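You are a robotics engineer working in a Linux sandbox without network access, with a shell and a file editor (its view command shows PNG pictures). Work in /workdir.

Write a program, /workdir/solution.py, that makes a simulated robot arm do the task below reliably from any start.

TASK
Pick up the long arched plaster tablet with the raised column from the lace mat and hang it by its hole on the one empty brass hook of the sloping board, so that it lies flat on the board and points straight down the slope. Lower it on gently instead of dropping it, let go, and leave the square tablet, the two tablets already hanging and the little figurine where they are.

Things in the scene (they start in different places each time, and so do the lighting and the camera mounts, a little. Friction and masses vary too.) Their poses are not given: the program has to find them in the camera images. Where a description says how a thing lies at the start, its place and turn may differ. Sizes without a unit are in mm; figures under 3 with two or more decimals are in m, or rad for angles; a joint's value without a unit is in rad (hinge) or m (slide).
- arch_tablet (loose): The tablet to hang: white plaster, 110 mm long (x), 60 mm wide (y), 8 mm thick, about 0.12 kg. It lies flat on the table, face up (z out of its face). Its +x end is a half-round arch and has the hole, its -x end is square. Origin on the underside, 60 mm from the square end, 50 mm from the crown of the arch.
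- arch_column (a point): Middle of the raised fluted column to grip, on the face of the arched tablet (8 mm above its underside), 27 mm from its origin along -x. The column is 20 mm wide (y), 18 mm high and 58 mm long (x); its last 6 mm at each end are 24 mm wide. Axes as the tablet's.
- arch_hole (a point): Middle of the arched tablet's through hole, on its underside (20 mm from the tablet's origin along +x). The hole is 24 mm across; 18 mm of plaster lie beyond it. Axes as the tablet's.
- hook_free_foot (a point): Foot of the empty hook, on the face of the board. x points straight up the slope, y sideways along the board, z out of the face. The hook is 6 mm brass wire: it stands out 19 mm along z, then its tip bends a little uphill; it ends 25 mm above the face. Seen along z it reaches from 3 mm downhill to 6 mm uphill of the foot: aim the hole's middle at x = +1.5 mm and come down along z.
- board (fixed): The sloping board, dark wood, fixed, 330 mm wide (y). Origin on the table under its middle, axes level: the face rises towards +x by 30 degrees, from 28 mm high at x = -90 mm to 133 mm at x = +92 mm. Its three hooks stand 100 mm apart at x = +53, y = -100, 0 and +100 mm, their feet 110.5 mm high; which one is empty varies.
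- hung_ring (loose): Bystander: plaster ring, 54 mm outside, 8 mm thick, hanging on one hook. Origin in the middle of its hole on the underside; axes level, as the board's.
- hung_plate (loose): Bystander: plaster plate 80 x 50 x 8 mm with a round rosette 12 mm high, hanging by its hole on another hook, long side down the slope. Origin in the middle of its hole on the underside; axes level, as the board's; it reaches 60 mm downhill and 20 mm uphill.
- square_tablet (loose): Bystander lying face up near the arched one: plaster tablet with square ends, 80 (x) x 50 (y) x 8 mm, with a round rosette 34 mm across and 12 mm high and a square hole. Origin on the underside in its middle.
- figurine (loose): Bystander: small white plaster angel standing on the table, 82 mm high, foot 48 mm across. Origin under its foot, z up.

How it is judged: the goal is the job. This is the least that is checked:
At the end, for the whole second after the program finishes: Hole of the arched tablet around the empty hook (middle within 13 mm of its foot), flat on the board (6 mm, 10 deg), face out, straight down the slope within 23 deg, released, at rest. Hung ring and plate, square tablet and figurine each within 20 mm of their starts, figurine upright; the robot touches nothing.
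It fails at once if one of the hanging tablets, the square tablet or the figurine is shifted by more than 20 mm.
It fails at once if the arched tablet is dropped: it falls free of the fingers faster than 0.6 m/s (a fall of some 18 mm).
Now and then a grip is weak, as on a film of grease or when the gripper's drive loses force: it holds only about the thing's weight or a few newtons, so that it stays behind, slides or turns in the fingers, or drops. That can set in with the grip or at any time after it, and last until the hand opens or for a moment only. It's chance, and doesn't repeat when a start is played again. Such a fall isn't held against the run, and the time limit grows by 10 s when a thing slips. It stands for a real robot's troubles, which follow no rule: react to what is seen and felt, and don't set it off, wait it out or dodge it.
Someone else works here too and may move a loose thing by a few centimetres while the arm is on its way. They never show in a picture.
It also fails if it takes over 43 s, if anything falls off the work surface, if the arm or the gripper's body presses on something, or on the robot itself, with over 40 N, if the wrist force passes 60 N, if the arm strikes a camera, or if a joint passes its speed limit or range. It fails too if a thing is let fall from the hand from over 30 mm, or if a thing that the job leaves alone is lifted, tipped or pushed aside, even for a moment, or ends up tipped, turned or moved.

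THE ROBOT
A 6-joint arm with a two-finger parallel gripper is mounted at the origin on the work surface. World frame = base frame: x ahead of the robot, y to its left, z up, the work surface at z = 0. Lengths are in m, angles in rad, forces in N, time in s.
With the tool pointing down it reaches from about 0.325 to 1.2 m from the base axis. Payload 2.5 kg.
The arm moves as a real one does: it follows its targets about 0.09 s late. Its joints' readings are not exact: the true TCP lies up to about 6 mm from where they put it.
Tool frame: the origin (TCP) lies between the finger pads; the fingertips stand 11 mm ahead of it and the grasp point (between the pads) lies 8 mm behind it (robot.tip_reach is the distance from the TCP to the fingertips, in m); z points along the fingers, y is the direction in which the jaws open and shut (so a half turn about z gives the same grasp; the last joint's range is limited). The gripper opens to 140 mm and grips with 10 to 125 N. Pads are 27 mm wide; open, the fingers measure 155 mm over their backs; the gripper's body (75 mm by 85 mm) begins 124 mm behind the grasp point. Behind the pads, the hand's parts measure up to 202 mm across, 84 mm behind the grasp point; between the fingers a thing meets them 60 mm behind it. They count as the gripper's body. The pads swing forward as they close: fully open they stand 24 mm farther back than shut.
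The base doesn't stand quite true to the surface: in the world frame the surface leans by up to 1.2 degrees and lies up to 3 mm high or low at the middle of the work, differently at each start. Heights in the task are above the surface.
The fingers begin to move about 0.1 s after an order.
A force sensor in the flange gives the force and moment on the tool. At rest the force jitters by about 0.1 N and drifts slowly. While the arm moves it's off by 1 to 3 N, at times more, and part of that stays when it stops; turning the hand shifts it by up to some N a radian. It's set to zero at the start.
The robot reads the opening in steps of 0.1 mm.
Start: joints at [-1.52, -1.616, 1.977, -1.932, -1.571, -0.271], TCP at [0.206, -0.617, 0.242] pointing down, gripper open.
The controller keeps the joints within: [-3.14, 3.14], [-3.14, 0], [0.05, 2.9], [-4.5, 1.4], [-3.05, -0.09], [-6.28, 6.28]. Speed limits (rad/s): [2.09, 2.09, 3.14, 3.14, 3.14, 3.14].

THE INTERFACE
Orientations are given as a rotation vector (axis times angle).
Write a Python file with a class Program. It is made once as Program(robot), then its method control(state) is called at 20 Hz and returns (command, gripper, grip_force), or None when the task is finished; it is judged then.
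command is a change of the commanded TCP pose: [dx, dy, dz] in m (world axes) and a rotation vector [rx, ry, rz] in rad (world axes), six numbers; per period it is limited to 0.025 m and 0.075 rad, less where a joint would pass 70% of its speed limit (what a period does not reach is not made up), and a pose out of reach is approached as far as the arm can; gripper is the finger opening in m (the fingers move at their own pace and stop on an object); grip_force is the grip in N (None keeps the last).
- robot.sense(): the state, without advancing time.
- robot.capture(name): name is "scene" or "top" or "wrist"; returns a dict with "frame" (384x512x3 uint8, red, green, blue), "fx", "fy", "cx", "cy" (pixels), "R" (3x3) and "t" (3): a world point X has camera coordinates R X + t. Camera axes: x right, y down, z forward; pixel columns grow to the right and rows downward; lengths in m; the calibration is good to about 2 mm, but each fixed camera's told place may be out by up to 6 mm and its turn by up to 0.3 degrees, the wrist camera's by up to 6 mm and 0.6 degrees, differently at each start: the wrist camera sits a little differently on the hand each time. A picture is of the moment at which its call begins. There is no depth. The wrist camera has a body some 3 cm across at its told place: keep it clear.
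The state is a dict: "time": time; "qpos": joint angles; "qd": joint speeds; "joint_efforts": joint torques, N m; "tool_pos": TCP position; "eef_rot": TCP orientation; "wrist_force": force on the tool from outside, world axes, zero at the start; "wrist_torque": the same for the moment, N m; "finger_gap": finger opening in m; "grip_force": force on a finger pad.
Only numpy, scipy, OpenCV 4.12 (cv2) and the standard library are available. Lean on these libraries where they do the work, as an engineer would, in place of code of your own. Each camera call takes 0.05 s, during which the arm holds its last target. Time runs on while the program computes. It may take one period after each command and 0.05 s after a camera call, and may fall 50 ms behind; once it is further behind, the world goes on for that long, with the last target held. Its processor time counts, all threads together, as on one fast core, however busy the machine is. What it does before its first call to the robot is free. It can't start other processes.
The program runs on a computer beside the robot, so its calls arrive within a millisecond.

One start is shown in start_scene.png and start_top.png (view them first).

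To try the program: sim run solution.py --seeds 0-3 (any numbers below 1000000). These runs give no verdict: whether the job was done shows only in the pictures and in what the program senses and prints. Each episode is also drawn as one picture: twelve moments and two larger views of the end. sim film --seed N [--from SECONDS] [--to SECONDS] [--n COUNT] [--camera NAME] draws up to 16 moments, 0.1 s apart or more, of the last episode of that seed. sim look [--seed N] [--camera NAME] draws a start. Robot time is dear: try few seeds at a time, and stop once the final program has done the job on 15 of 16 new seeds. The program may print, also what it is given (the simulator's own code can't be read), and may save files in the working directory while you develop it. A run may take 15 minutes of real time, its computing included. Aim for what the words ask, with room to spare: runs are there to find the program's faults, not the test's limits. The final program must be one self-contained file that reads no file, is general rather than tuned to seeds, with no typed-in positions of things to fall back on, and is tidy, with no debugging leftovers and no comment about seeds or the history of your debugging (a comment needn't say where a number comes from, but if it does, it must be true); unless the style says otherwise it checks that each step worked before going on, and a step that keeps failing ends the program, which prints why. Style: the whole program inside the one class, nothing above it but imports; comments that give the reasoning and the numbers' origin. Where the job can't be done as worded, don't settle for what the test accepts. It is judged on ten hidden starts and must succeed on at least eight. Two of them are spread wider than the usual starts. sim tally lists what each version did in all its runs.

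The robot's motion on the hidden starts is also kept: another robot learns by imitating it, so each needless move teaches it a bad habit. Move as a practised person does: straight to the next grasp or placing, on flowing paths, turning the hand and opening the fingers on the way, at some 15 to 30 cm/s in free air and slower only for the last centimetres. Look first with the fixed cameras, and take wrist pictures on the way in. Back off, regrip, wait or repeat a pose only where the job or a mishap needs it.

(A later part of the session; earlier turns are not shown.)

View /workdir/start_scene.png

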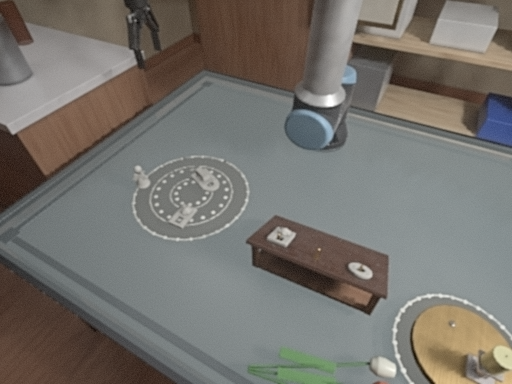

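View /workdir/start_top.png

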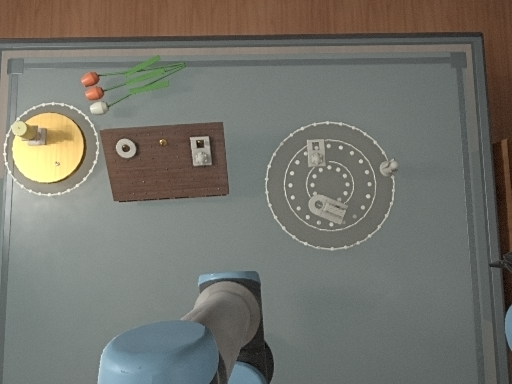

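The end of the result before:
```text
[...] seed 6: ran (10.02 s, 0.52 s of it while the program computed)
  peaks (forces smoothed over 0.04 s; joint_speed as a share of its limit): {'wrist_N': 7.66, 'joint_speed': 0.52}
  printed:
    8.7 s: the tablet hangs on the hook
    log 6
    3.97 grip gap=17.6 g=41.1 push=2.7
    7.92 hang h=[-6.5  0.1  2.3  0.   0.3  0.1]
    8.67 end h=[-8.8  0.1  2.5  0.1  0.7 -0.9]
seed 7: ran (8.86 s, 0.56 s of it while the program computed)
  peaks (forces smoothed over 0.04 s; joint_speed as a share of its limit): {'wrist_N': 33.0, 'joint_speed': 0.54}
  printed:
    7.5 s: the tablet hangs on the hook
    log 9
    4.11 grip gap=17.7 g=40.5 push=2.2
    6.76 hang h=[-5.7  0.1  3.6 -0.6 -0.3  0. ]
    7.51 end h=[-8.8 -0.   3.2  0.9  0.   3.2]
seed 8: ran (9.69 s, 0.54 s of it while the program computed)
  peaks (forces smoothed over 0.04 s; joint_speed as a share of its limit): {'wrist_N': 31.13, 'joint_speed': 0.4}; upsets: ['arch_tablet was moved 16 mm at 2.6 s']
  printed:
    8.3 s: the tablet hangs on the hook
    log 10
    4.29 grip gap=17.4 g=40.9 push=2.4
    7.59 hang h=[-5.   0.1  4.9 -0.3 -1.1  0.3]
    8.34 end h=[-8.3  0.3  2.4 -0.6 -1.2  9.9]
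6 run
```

```bash
cd /workdir; python3 show.py 7 ns 5.2 6; python3 show.py 8 ns 3.6 4.3;python3 show.py 8 s 8.2 8.7; python3 show.py 5 ns 6.5 7.1; python3 show.py 10 ns 7.2 7.7;  python3 show.py 7 i
```

View /workdir/m.png

```text
 0.00 #0 mount m=[-4.9  1.5 -0.4 -4.3 -0.1  2.8] q=1.0 n=1.0
 0.00 #1 board b=[ 668.4  152.1  109.6  -45.1 -520.5 -164.4] q=1.0 n=1.0
 0.00 #1 find ok=1.0 t=[ 478.3 -150.3   -0.4    0.2   -0.1 -242.6] q=0.98 n=4.0
 2.10 #2 track ok=1.0 d=[-9.1 -3.1 -2.2 -3.4  2.4  4.4] q=1.0 n=1.0
 2.35 #3 track ok=1.0 d=[-9.3 -3.  -3.6 -1.6  2.8  7.4] q=0.98 n=1.0
 2.60 #4 track ok=1.0 d=[ 9.  -8.2 -4.9  1.2  0.7  1.3] q=0.95 n=1.0
 2.85 #5 track ok=1.0 d=[ 8.8 -9.7 -5.9  3.8  1.   4.5] q=1.0 n=1.0
 3.10 #6 track ok=1.0 d=[ 8.3 -9.6 -6.2  6.2  1.5 -0.8] q=0.98 n=1.0
 4.05 #6 grip gap=17.82 g=40.08 push=2.45
 4.10 #7 held ok=1.0 d=[-0.1  0.4  0.  -0.   0.  -0.4] q=0.92 n=4.0
 4.35 #8 held ok=1.0 d=[ 0.1  0.5  0.1 -0.   0.  -0.2] q=0.94 n=4.0
 4.60 #9 held ok=1.0 d=[ 0.   0.6  0.2 -0.   0.   0.2] q=0.93 n=4.0
 4.85 #10 held ok=1.0 d=[ 0.1  0.6  0.2 -0.   0.   0.3] q=0.89 n=4.0
 5.10 #11 held ok=1.0 d=[0.1 0.5 0.2 0.  0.  0.5] q=0.92 n=4.0
 5.35 #12 held ok=1.0 d=[0.2 0.4 0.3 0.  0.  0.5] q=0.94 n=4.0
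 5.35 #12 hook ok=1.0 d=[-7.9 -4.  -1.4  6.8  3.6 -7.7] q=1.0 n=1.0
 5.60 #13 held ok=1.0 d=[0.2 0.3 0.3 0.  0.  0.6] q=0.98 n=4.0
 5.60 #13 hook ok=1.0 d=[-8.2 -4.9 -1.5 10.4  3.8 -8.6] q=1.0 n=1.0
 5.85 #14 held ok=1.0 d=[0.3 0.4 0.2 0.  0.  1. ] q=0.93 n=4.0
 5.85 #14 hook ok=1.0 d=[-8.1 -5.7 -1.5 11.   1.8 -8.7] q=1.0 n=1.0
 6.10 #15 held ok=1.0 d=[0.3 0.4 0.3 0.  0.  1.3] q=0.99 n=4.0
 6.10 #15 hook ok=1.0 d=[-8.2 -6.7 -1.4 11.8  2.3 -9.1] q=0.88 n=1.0
 6.35 #16 held ok=1.0 d=[0.3 0.3 0.4 0.  0.  1.6] q=1.0 n=4.0
 6.35 #16 hook ok=1.0 d=[-8.2 -7.3 -1.6 12.1  1.9 -8.9] q=0.7 n=1.0
 6.60 #17 held ok=1.0 d=[0.3 0.3 0.4 0.  0.  1.9] q=1.0 n=4.0
 6.60 #17 hook ok=1.0 d=[-8.3 -7.3 -1.6 12.2  1.7 -9.8] q=0.65 n=1.0
 6.85 #18 held ok=1.0 d=[0.3 0.2 0.5 0.  0.  2. ] q=1.0 n=4.0
 6.85 #18 hook ok=1.0 d=[-8.3 -7.2 -1.6 12.2  1.4 -9.1] q=0.62 n=1.0
 5.20 [489.  -69.5 207. ] v270 e [10.8 35.3  4.2] F [-0.7 -4.  -3.3] gap 17.8 g 39.7 qd1 0.40 qd6 0.35
 5.25 [493.  -57.1 208.8] v262 e [10.9 36.3  3.2] F [ 1.   1.5 -0.7] gap 17.8 g 39.7 qd1 0.61 qd6 0.58
 5.30 [497.4 -42.9 210.4] v300 e [12.7 42.1  2.2] F [-0.9  2.4 -2.3] gap 17.8 g 39.7 qd1 0.62 qd6 0.57
 5.35 [501.7 -28.8 211.4] v296 e [12.2 47.2 -0.7] F [-1.  -1.1 -1.7] gap 17.8 g 39.7 qd1 0.71 qd6 0.65
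 5.45 [509.1  -2.8 212.1] v270 e [ 7.5 34.  -2.6] F [-0.6 -3.5 -1.3] gap 17.8 g 39.7 qd1 0.45 qd6 0.40
 5.50 [512.3   9.2 211.6] v248 e [ 7.6 35.  -3.3] F [-2.2  0.8 -0.5] gap 17.8 g 39.7 qd1 0.64 qd6 0.61
 5.55 [515.2  23.  210.2] v283 e [10.8 40.9 -3.3] F [-1.9  2.  -0.9] gap 17.8 g 39.7 qd1 0.64 qd6 0.60
 5.60 [518.4  36.6 208.8] v281 e [14.1 46.5 -3.9] F [-1.7  0.3 -0. ] gap 17.8 g 39.7 qd1 0.75 qd6 0.68
 5.70 [525.1  61.8 206.5] v262 e [11.9 34.1 -3.3] F [-0.7 -2.9 -0.5] gap 17.8 g 39.7 qd1 0.51 qd6 0.43
 5.75 [529.6  73.8 205.7] v256 e [12.3 34.8 -4.5] F [ 0.2  0.3 -0.5] gap 17.8 g 39.7 qd1 0.75 qd6 0.66
 5.80 [534.4  87.4 204.3] v291 e [15.4 40.  -7.2] F [-0.2  1.8 -1.1] gap 17.8 g 39.7 qd1 0.74 qd6 0.62
 5.85 [539.4 101.  202.2] v290 e [ 19.5  43.7 -11.3] F [-2.4 -2.3  0.5] gap 17.8 g 39.7 qd1 0.81 qd6 0.67
 5.95 [548.8 125.3 196.9] v266 e [ 15.9  28.2 -11.3] F [-3.4 -2.  -0.4] gap 17.8 g 39.7 qd1 0.51 qd6 0.38
 6.00 [554.8 136.2 193.9] v256 e [ 15.3  23.  -14.4] F [-1.5  1.8 -0.1] gap 17.8 g 39.7 qd1 0.66 qd6 0.53
 0.00 #0 mount m=[ 0.7  0.3  3.6  2.1 -1.4 -6.7] q=1.0 n=1.0
 0.00 #1 board b=[ 603.5   26.1  109.6  -46.3 -520.1 -169.5] q=0.99 n=1.0
 0.00 #1 find ok=1.0 t=[ 490.9 -305.6    0.1    0.2   -0.3 -475.2] q=0.99 n=4.0
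 1.78 #2 track ok=1.0 d=[ 1.2  0.8  2.7 -4.8  3.1  1.6] q=0.95 n=1.0
 2.03 #3 track ok=1.0 d=[ 1.2  0.1  3.1 -5.7  4.5  4.3] q=0.96 n=1.0
 2.28 #4 track ok=1.0 d=[ 1.2 -0.2  2.5 -3.6  3.6  9.2] q=0.95 n=1.0
 2.53 #5 track ok=1.0 d=[ 1.  -0.   1.9 -1.7  4.   8.9] q=0.97 n=1.0
 2.78 #6 track ok=1.0 d=[ 1.1 -0.1  1.7  0.3  3.   4.6] q=1.0 n=1.0
 3.68 #6 grip gap=17.68 g=40.7 push=2.37
 3.73 #7 held ok=1.0 d=[ 0.1  0.4  0.  -0.   0.  -0.1] q=0.99 n=4.0
 3.98 #7 hang h=[ -73.2 -352.   -59.9  -74.9  521.6 -291. ]
 4.28 #8 track ok=1.0 d=[-0.1  0.3  1.8  0.9  4.   2. ] q=0.98 n=1.0
 4.28 #8 end h=[ -83.7 -351.7  -76.6  -75.4  521.3 -293.4]
 4.38 #9 track ok=1.0 d=[-0.1  0.3  1.8  1.7  5.   3.3] q=0.98 n=1.0
 5.38 #9 grip gap=17.68 g=40.68 push=2.61
 5.43 #10 held ok=1.0 d=[ 0.1  0.4  0.  -0.   0.  -0.1] q=0.99 n=4.0
 5.68 #11 held ok=1.0 d=[ 0.1  0.5 -0.   0.   0.  -0.1] q=0.99 n=4.0
 5.93 #12 held ok=1.0 d=[ 0.1  0.5 -0.1  0.   0.  -0.3] q=0.98 n=4.0
 6.18 #13 held ok=1.0 d=[ 0.1  0.5 -0.1  0.   0.  -0.4] q=1.0 n=4.0
 6.43 #14 held ok=1.0 d=[ 0.2  0.5 -0.1  0.   0.  -0.4] q=0.99 n=4.0
 6.68 #15 held ok=1.0 d=[ 0.2  0.5 -0.2  0.   0.  -0.4] q=0.99 n=4.0
 6.68 #15 hook ok=1.0 d=[ 2.  -0.1 -1.  -1.3 -0.6  0.9] q=0.82 n=1.0
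 6.93 #16 held ok=1.0 d=[ 0.3  0.4 -0.3  0.   0.  -0.4] q=0.99 n=4.0
 6.93 #16 hook ok=1.0 d=[ 0.6  0.3 -4.4 -4.8  8.3  2.2] q=0.95 n=1.0
 7.18 #17 held ok=1.0 d=[ 0.4  0.3 -0.3  0.   0.  -0.3] q=0.95 n=4.0
 7.18 #17 hook ok=1.0 d=[ 0.1 -0.4 -5.5 -4.2 14.2  1.3] q=0.99 n=1.0
 7.43 #18 held ok=1.0 d=[ 0.4  0.4 -0.3  0.   0.  -0.2] q=1.0 n=4.0
 7.43 #18 hook ok=1.0 d=[-0.1 -0.9 -5.8 -4.6 14.2  1.3] q=1.0 n=1.0
 7.68 #19 held ok=1.0 d=[ 0.4  0.2 -0.3  0.   0.   0.1] q=1.0 n=4.0
 7.68 #19 hook ok=1.0 d=[-0.2 -0.9 -5.6 -4.8 13.9  1.2] q=1.0 n=1.0
 7.93 #20 held ok=1.0 d=[ 0.4  0.2 -0.3  0.   0.   0.5] q=1.0 n=4.0
 7.93 #20 hook ok=1.0 d=[-0.2 -0.9 -5.3 -4.9 14.3  1.2] q=0.99 n=1.0
 8.18 #21 held ok=1.0 d=[ 0.4  0.2 -0.2  0.   0.   0.6] q=1.0 n=4.0
 8.18 #21 hook ok=1.0 d=[-0.2 -1.  -5.2 -4.  14.4  1.1] q=0.99 n=1.0
 8.48 #21 hang h=[-5.9 -0.1  3.8 -0.5 -0.4  0.1]
 9.23 #22 track ok=1.0 d=[ -74.5  338.5   93.7   71.1 -503.7  299. ] q=0.99 n=1.0
 9.23 #22 end h=[-8.7  0.2  3.2  1.   0.1  3.6]
 3.63 [ 471.6 -296.1   25.1] v  9 e [-0.2  0.3 -0.3] F [ 4.  -1.2  1.9] gap 17.7 g 40.7 qd1 0.00 qd6 0.00
 3.68 [ 471.6 -296.    25. ] v  2 e [-0.2  0.2  2. ] F [ 4.4 -1.1  2.8] gap 17.7 g 40.7 qd1 0.00 qd6 0.00
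 3.73 [ 471.5 -296.    25.1] v  2 e [-0.2  0.   8.7] F [ 4.3 -1.5 -0.8] gap 17.7 g 40.4 qd1 -0.00 qd6 -0.00
 3.83 [ 471.3 -295.7   27. ] v 19 e [ 0.  -0.3 13.7] F [ 3.5 -1.1 -2.7] gap 19.0 g 18.2 qd1 -0.00 qd6 -0.00
 3.88 [ 471.  -295.5   30.5] v 69 e [ 0.3 -0.6 19.3] F [ 1.9 -0.9 -3.9] gap 19.6 g 6.8 qd1 -0.00 qd6 -0.00
 3.93 [ 471.  -295.6   36.5] v121 e [ 0.4 -0.6 30.5] F [ 2.9 -1.2 -2.1] gap 19.6 g 4.9 qd1 -0.00 qd6 -0.00
 3.98 [ 471.  -295.7   44.7] v164 e [ 0.4 -0.5 22.3] F [ 2.6 -2.5 -4.3] gap 11.1 g 0.0 qd1 -0.00 qd6 -0.00
 4.03 [ 471.  -295.7   56.6] v236 e [ 0.4 -0.4 10.5] F [ 2.6 -1.2  1.7] gap 0.4 g 0.0 qd1 0.00 qd6 -0.00
 4.08 [ 471.9 -296.7   64.8] v167 e [-0.5  0.6  2.2] F [ 2.8 -2.1  2.7] gap 0.0 g 0.0 qd1 0.00 qd6 -0.00
 4.13 [ 472.  -296.9   67.2] v 48 e [-0.6  0.7 -0.2] F [ 3.2 -2.   0.9] gap 10.0 g 0.0 qd1 -0.00 qd6 0.00
 4.18 [ 471.7 -296.6   67.5] v  9 e [-0.3  0.4 -0.4] F [ 2.6 -2.   0.4] gap 22.4 g 0.0 qd1 -0.00 qd6 -0.00
 4.23 [ 471.5 -296.4   67.3] v  6 e [-0.2  0.2 -0.3] F [ 3.2 -1.7 -0. ] gap 34.8 g 0.0 qd1 -0.00 qd6 0.00
 4.28 [ 471.4 -296.3   67.2] v  3 e [-0.2  0.3 -2.4] F [ 3.3 -1.9 -0.5] gap 43.5 g 0.0 qd1 -0.00 qd6 0.00
 8.28 [549.8  34.5 107.6] v 28 e [ 0.4 -0.1 -2.3] F [ 2.9 -0.4  0.1] gap 17.7 g 40.4 qd1 -0.00 qd6 -0.00
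 8.33 [549.9  34.4 106.8] v 17 e [ 0.4 -0.1 -2.1] F [ 2.8  0.1 -0.5] gap 17.7 g 40.4 qd1 -0.00 qd6 -0.00
 8.38 [549.9  34.4 105.8] v 20 e [ 0.5 -0.1 -1.7] F [ 2.8 -0.9 -0.9] gap 17.7 g 40.4 qd1 -0.00 qd6 -0.00
 8.43 [550.1  34.4 105. ] v 15 e [0. 0. 0.] F [-1.4 -0.7  3.4] gap 17.7 g 40.9 qd1 -0.00 qd6 -0.00
 8.48 [550.3  34.2 104.7] v  8 e [-0.2  0.1  0.3] F [-29.7   2.9  31.9] gap 17.7 g 44.4 qd1 0.00 qd6 0.00
 8.53 [550.1  34.3 104.8] v  4 e [-0.1  0.1  0.2] F [-2.5 -1.1  5.1] gap 17.7 g 41.1 qd1 0.00 qd6 0.00
 8.58 [550.1  34.3 105. ] v  4 e [-0.   0.1 -0. ] F [ 0.1 -1.4  2.5] gap 17.7 g 40.7 qd1 -0.00 qd6 0.00
 8.63 [550.1  34.4 105.1] v  1 e [-0.   0.  -0.1] F [ 2.9 -1.2  0.4] gap 27.7 g 0.0 qd1 -0.00 qd6 0.00
 8.68 [550.1  34.4 105.1] v  0 e [-0.5  0.1  0.8] F [ 3.1 -1.   0.6] gap 40.1 g 0.0 qd1 -0.00 qd6 -0.00
 0.00 #0 mount m=[ 3.7  1.8  1.3 -3.1  0.1  1.5] q=1.0 n=1.0
 0.00 #1 board b=[ 576.7  113.4  109.4  -25.3 -521.1  -92.3] q=0.99 n=1.0
 0.00 #1 find ok=1.0 t=[ 511.5 -324.6   -0.7    1.2    1.3 -793.9] q=0.91 n=4.0
 1.71 #2 track ok=1.0 d=[ 2.2 -2.8 -3.2 -0.9  4.1 -7.2] q=0.97 n=1.0
 1.96 #3 track ok=1.0 d=[ 1.9 -2.6 -4.5  1.   6.  -3.7] q=0.98 n=1.0
 2.21 #4 track ok=1.0 d=[ 1.5 -2.6 -5.6  3.8  5.6 -3.7] q=0.98 n=1.0
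 2.46 #5 track ok=1.0 d=[ 1.1 -2.7 -6.7  5.6  6.1 -2.6] q=0.99 n=1.0
 2.71 #6 track ok=1.0 d=[ 1.1 -2.8 -6.9  6.9  6.8 -2.7] q=0.95 n=1.0
 3.61 #6 grip gap=17.68 g=40.94 push=1.76
 3.66 #7 held ok=1.0 d=[ 0.1  0.5 -0.1 -0.   0.  -0.3] q=1.0 n=4.0
 3.91 #8 held ok=1.0 d=[ 0.2  0.6 -0.1  0.   0.  -0.7] q=1.0 n=4.0
 4.16 #9 held ok=1.0 d=[ 0.1  0.6 -0.1  0.   0.  -1. ] q=1.0 n=4.0
 4.41 #10 held ok=1.0 d=[ 0.2  0.7 -0.2  0.   0.  -1.2] q=0.97 n=4.0
 4.66 #11 held ok=1.0 d=[ 0.2  0.7 -0.2  0.   0.  -1.1] q=0.86 n=4.0
 4.91 #12 held ok=1.0 d=[ 0.3  0.6 -0.3  0.   0.  -1.4] q=0.99 n=4.0
 5.16 #13 held ok=1.0 d=[ -2.3   0.3  -7.6  -1.2 168.7  -7.2] q=0.98 n=4.0
 5.16 #13 hook ok=1.0 d=[ 0.1 -1.4 -2.1 -0.1  5.8 -4.3] q=0.85 n=1.0
 5.41 #14 held ok=1.0 d=[ -2.3   0.2  -7.5  -1.2 168.7  -7.1] q=0.93 n=4.0
 5.41 #14 hook ok=1.0 d=[-1.6 -1.1 -3.5  4.1  6.3 -5.4] q=0.99 n=1.0
 5.66 #15 held ok=1.0 d=[ -2.3   0.2  -7.3  -1.2 168.7  -7. ] q=0.98 n=4.0
 5.66 #15 hook ok=1.0 d=[-2.1 -1.9 -4.3  9.8  6.2 -7.1] q=1.0 n=1.0
 5.91 #16 held ok=1.0 d=[ -2.2   0.2  -7.2  -1.2 168.7  -6.9] q=0.99 n=4.0
 5.91 #16 hook ok=1.0 d=[-2.4 -2.9 -4.5 14.5  6.  -7.8] q=0.73 n=1.0
 6.16 #17 held ok=1.0 d=[ -2.2   0.2  -7.   -1.2 168.7  -6.9] q=1.0 n=4.0
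 6.16 #17 hook ok=1.0 d=[-2.6 -3.6 -4.3 16.4  6.4 -7.9] q=0.72 n=1.0
 6.41 #18 held ok=1.0 d=[ -2.2   0.1  -6.8  -1.2 168.7  -6.8] q=0.99 n=4.0
 6.41 #18 hook ok=1.0 d=[-2.6 -3.8 -4.3 16.7  6.4 -8.4] q=0.65 n=1.0
 6.66 #19 held ok=1.0 d=[ -2.1   0.2  -6.6  -1.2 168.7  -6.7] q=1.0 n=4.0
 6.66 #19 hook ok=1.0 d=[-2.6 -3.7 -4.3 17.1  6.1 -8.1] q=0.63 n=1.0
 6.96 #19 hang h=[-3.8 -1.1  6.2 -0.1 -0.7 -1.8]
 7.71 #20 track ok=1.0 d=[-283.3  332.4   93.4  193.9 -489.   688.7] q=0.93 n=1.0
 7.71 #20 end h=[-8.3 -1.9  3.3 -0.2  1.2  8.4]
 6.51 [514.5 114.3 123.6] v 83 e [ 3.1  0.8 -7.3] F [-3.9 -2.8 -3.5] gap 17.1 g 46.4 qd1 0.00 qd6 0.00
 6.56 [515.9 114.2 120.9] v 60 e [ 1.8  0.8 -6.9] F [-4.6 -3.9 -4.1] gap 17.1 g 46.4 qd1 -0.00 qd6 0.00
 6.61 [516.9 114.  118. ] v 62 e [ 0.4  1.  -6.7] F [-4.5 -2.7 -5.3] gap 17.1 g 46.4 qd1 -0.01 qd6 -0.00
 6.66 [517.4 113.9 115.5] v 52 e [-0.5  1.2 -6.4] F [-3.  -3.1 -3.2] gap 17.1 g 46.4 qd1 -0.00 qd6 -0.00
 6.76 [517.1 113.9 111.5] v 40 e [-0.3  1.2 -3.7] F [-4.8 -3.7 -3.6] gap 17.1 g 46.4 qd1 -0.00 qd6 -0.00
 6.81 [517.  113.9 110.2] v 27 e [-0.1  1.2 -3.5] F [-4.9 -2.8 -3.5] gap 17.1 g 46.4 qd1 -0.01 qd6 -0.00
 6.86 [516.8 113.9 108.7] v 30 e [ 0.2  1.1 -2.9] F [-5.7 -2.3 -3.3] gap 17.1 g 46.6 qd1 -0.00 qd6 -0.00
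 6.91 [517.2 113.9 108. ] v 16 e [0. 0. 0.] F [-13.9  -2.1  14. ] gap 17.1 g 48.2 qd1 -0.00 qd6 -0.00
 6.96 [517.7 113.7 107.8] v 11 e [-0.5  0.1  0.2] F [-14.8   0.3  16.8] gap 17.1 g 48.6 qd1 -0.02 qd6 -0.01
 7.01 [517.6 113.4 108. ] v  8 e [-0.4  0.4 -0. ] F [-13.1   1.6   7.7] gap 17.1 g 47.8 qd1 -0.03 qd6 -0.01
 7.06 [517.4 113.1 108.3] v  9 e [-0.2  0.8 -0.3] F [-8.9 -0.3  1.6] gap 17.1 g 47.1 qd1 -0.01 qd6 -0.00
 0.00 #0 mount m=[-2.3 -1.5 -2.1 -3.5 -1.7  2.7] q=1.0 n=1.0
 0.00 #1 board b=[ 564.2  252.1  109.3   27.4 -520.8  108.8] q=1.0 n=1.0
 0.00 #1 find ok=1.0 t=[  470.1  -131.6    -0.2     0.2     0.1 -2014.5] q=0.96 n=4.0
 2.34 #2 track ok=0.0 d=[-0.  0.  0. -0. -0.  0.] q=0.32 n=1.0
 2.59 #3 track ok=1.0 d=[-1.3 -3.8  0.6 -0.1  0.1 -8.5] q=0.96 n=1.0
 2.84 #4 track ok=1.0 d=[-16.3  -1.1   2.3  -0.7   1.7 -12.5] q=0.92 n=1.0
 3.09 #5 track ok=1.0 d=[-15.6  -1.3   1.7  -0.4   2.6 -11.9] q=0.92 n=1.0
 3.34 #6 track ok=1.0 d=[-15.2  -1.4   1.3  -0.6   3.8 -12.9] q=0.91 n=1.0
 4.29 #6 grip gap=17.41 g=40.87 push=2.44
 4.34 #7 held ok=1.0 d=[ 0.2 -0.3 -0.1  0.  -0.  -0.1] q=0.97 n=4.0
 4.59 #8 held ok=1.0 d=[ 0.1 -0.3 -0.2  0.  -0.  -0.3] q=0.99 n=4.0
 4.84 #9 held ok=1.0 d=[ 0.1 -0.3 -0.2  0.  -0.  -0.5] q=0.98 n=4.0
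 6.54 #10 held ok=1.0 d=[ 0.7  0.2 -0.7  0.  -0.  -0.2] q=0.99 n=4.0
 6.54 #10 hook ok=1.0 d=[-5.5 -0.8 -3.7  4.8 -2.1 -0.5] q=0.93 n=1.0
 6.79 #11 held ok=1.0 d=[ 0.7  0.1 -1.1  0.  -0.   0.1] q=1.0 n=4.0
 6.79 #11 hook ok=1.0 d=[-5.7 -1.5 -3.9  7.5 -2.4 -2.3] q=0.73 n=1.0
 7.04 #12 held ok=1.0 d=[ 0.7  0.1 -1.5  0.  -0.   0.4] q=1.0 n=4.0
 7.04 #12 hook ok=1.0 d=[-5.7 -1.6 -3.7  8.2 -1.7 -3.1] q=0.67 n=1.0
 7.29 #13 held ok=1.0 d=[ 0.6  0.  -1.9  0.  -0.   0.6] q=1.0 n=4.0
 7.29 #13 hook ok=1.0 d=[-5.8 -1.6 -3.4  8.5 -1.1 -3.4] q=0.63 n=1.0
 7.59 #13 hang h=[-5.   0.1  4.9 -0.3 -1.1  0.3]
 8.34 #14 track ok=1.0 d=[-370.5 -103.7   91.5  557.5 -304.3 2076.9] q=0.98 n=1.0
 8.34 #14 end h=[-8.3  0.3  2.4 -0.6 -1.2  9.9]
 7.24 [504.9 244.  113.7] v 52 e [-0.4 -0.1 -5.5] F [ 6.3  0.2 -0.7] gap 17.4 g 40.5 qd1 -0.01 qd6 -0.00
 7.29 [505.  243.9 111.5] v 44 e [-0.8 -0.1 -5. ] F [ 6.6  0.8 -1. ] gap 17.4 g 40.5 qd1 -0.01 qd6 -0.00
 7.39 [504.3 243.8 108.1] v 35 e [-0.1  0.  -2.5] F [ 5.4 -0.2  0. ] gap 17.4 g 40.5 qd1 -0.00 qd6 0.00
 7.44 [504.2 243.8 107.1] v 21 e [ 0.   0.  -2.3] F [5.4 0.2 0.2] gap 17.4 g 40.5 qd1 -0.00 qd6 0.00
 7.49 [504.  243.8 105.9] v 23 e [ 0.3  0.  -1.9] F [5.7 0.9 1.6] gap 17.4 g 40.5 qd1 -0.00 qd6 -0.00
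 7.54 [504.1 243.8 105.1] v 16 e [0. 0. 0.] F [ 3.1 -0.1 10.2] gap 17.4 g 41.4 qd1 -0.00 qd6 0.00
 7.59 [504.5 243.9 105. ] v  8 e [-0.4 -0.   0.1] F [-24.7  -5.6  37.4] gap 17.6 g 44.9 qd1 0.00 qd6 0.00
 7.64 [504.3 243.8 105.1] v  4 e [-0.2 -0.   0. ] F [-0.8 -0.8 10.8] gap 17.6 g 41.7 qd1 0.00 qd6 -0.00
 7.69 [504.2 243.9 105.2] v  3 e [-0.1 -0.  -0.1] F [ 1.6 -0.7  7.6] gap 17.4 g 41.3 qd1 -0.00 qd6 -0.00
```

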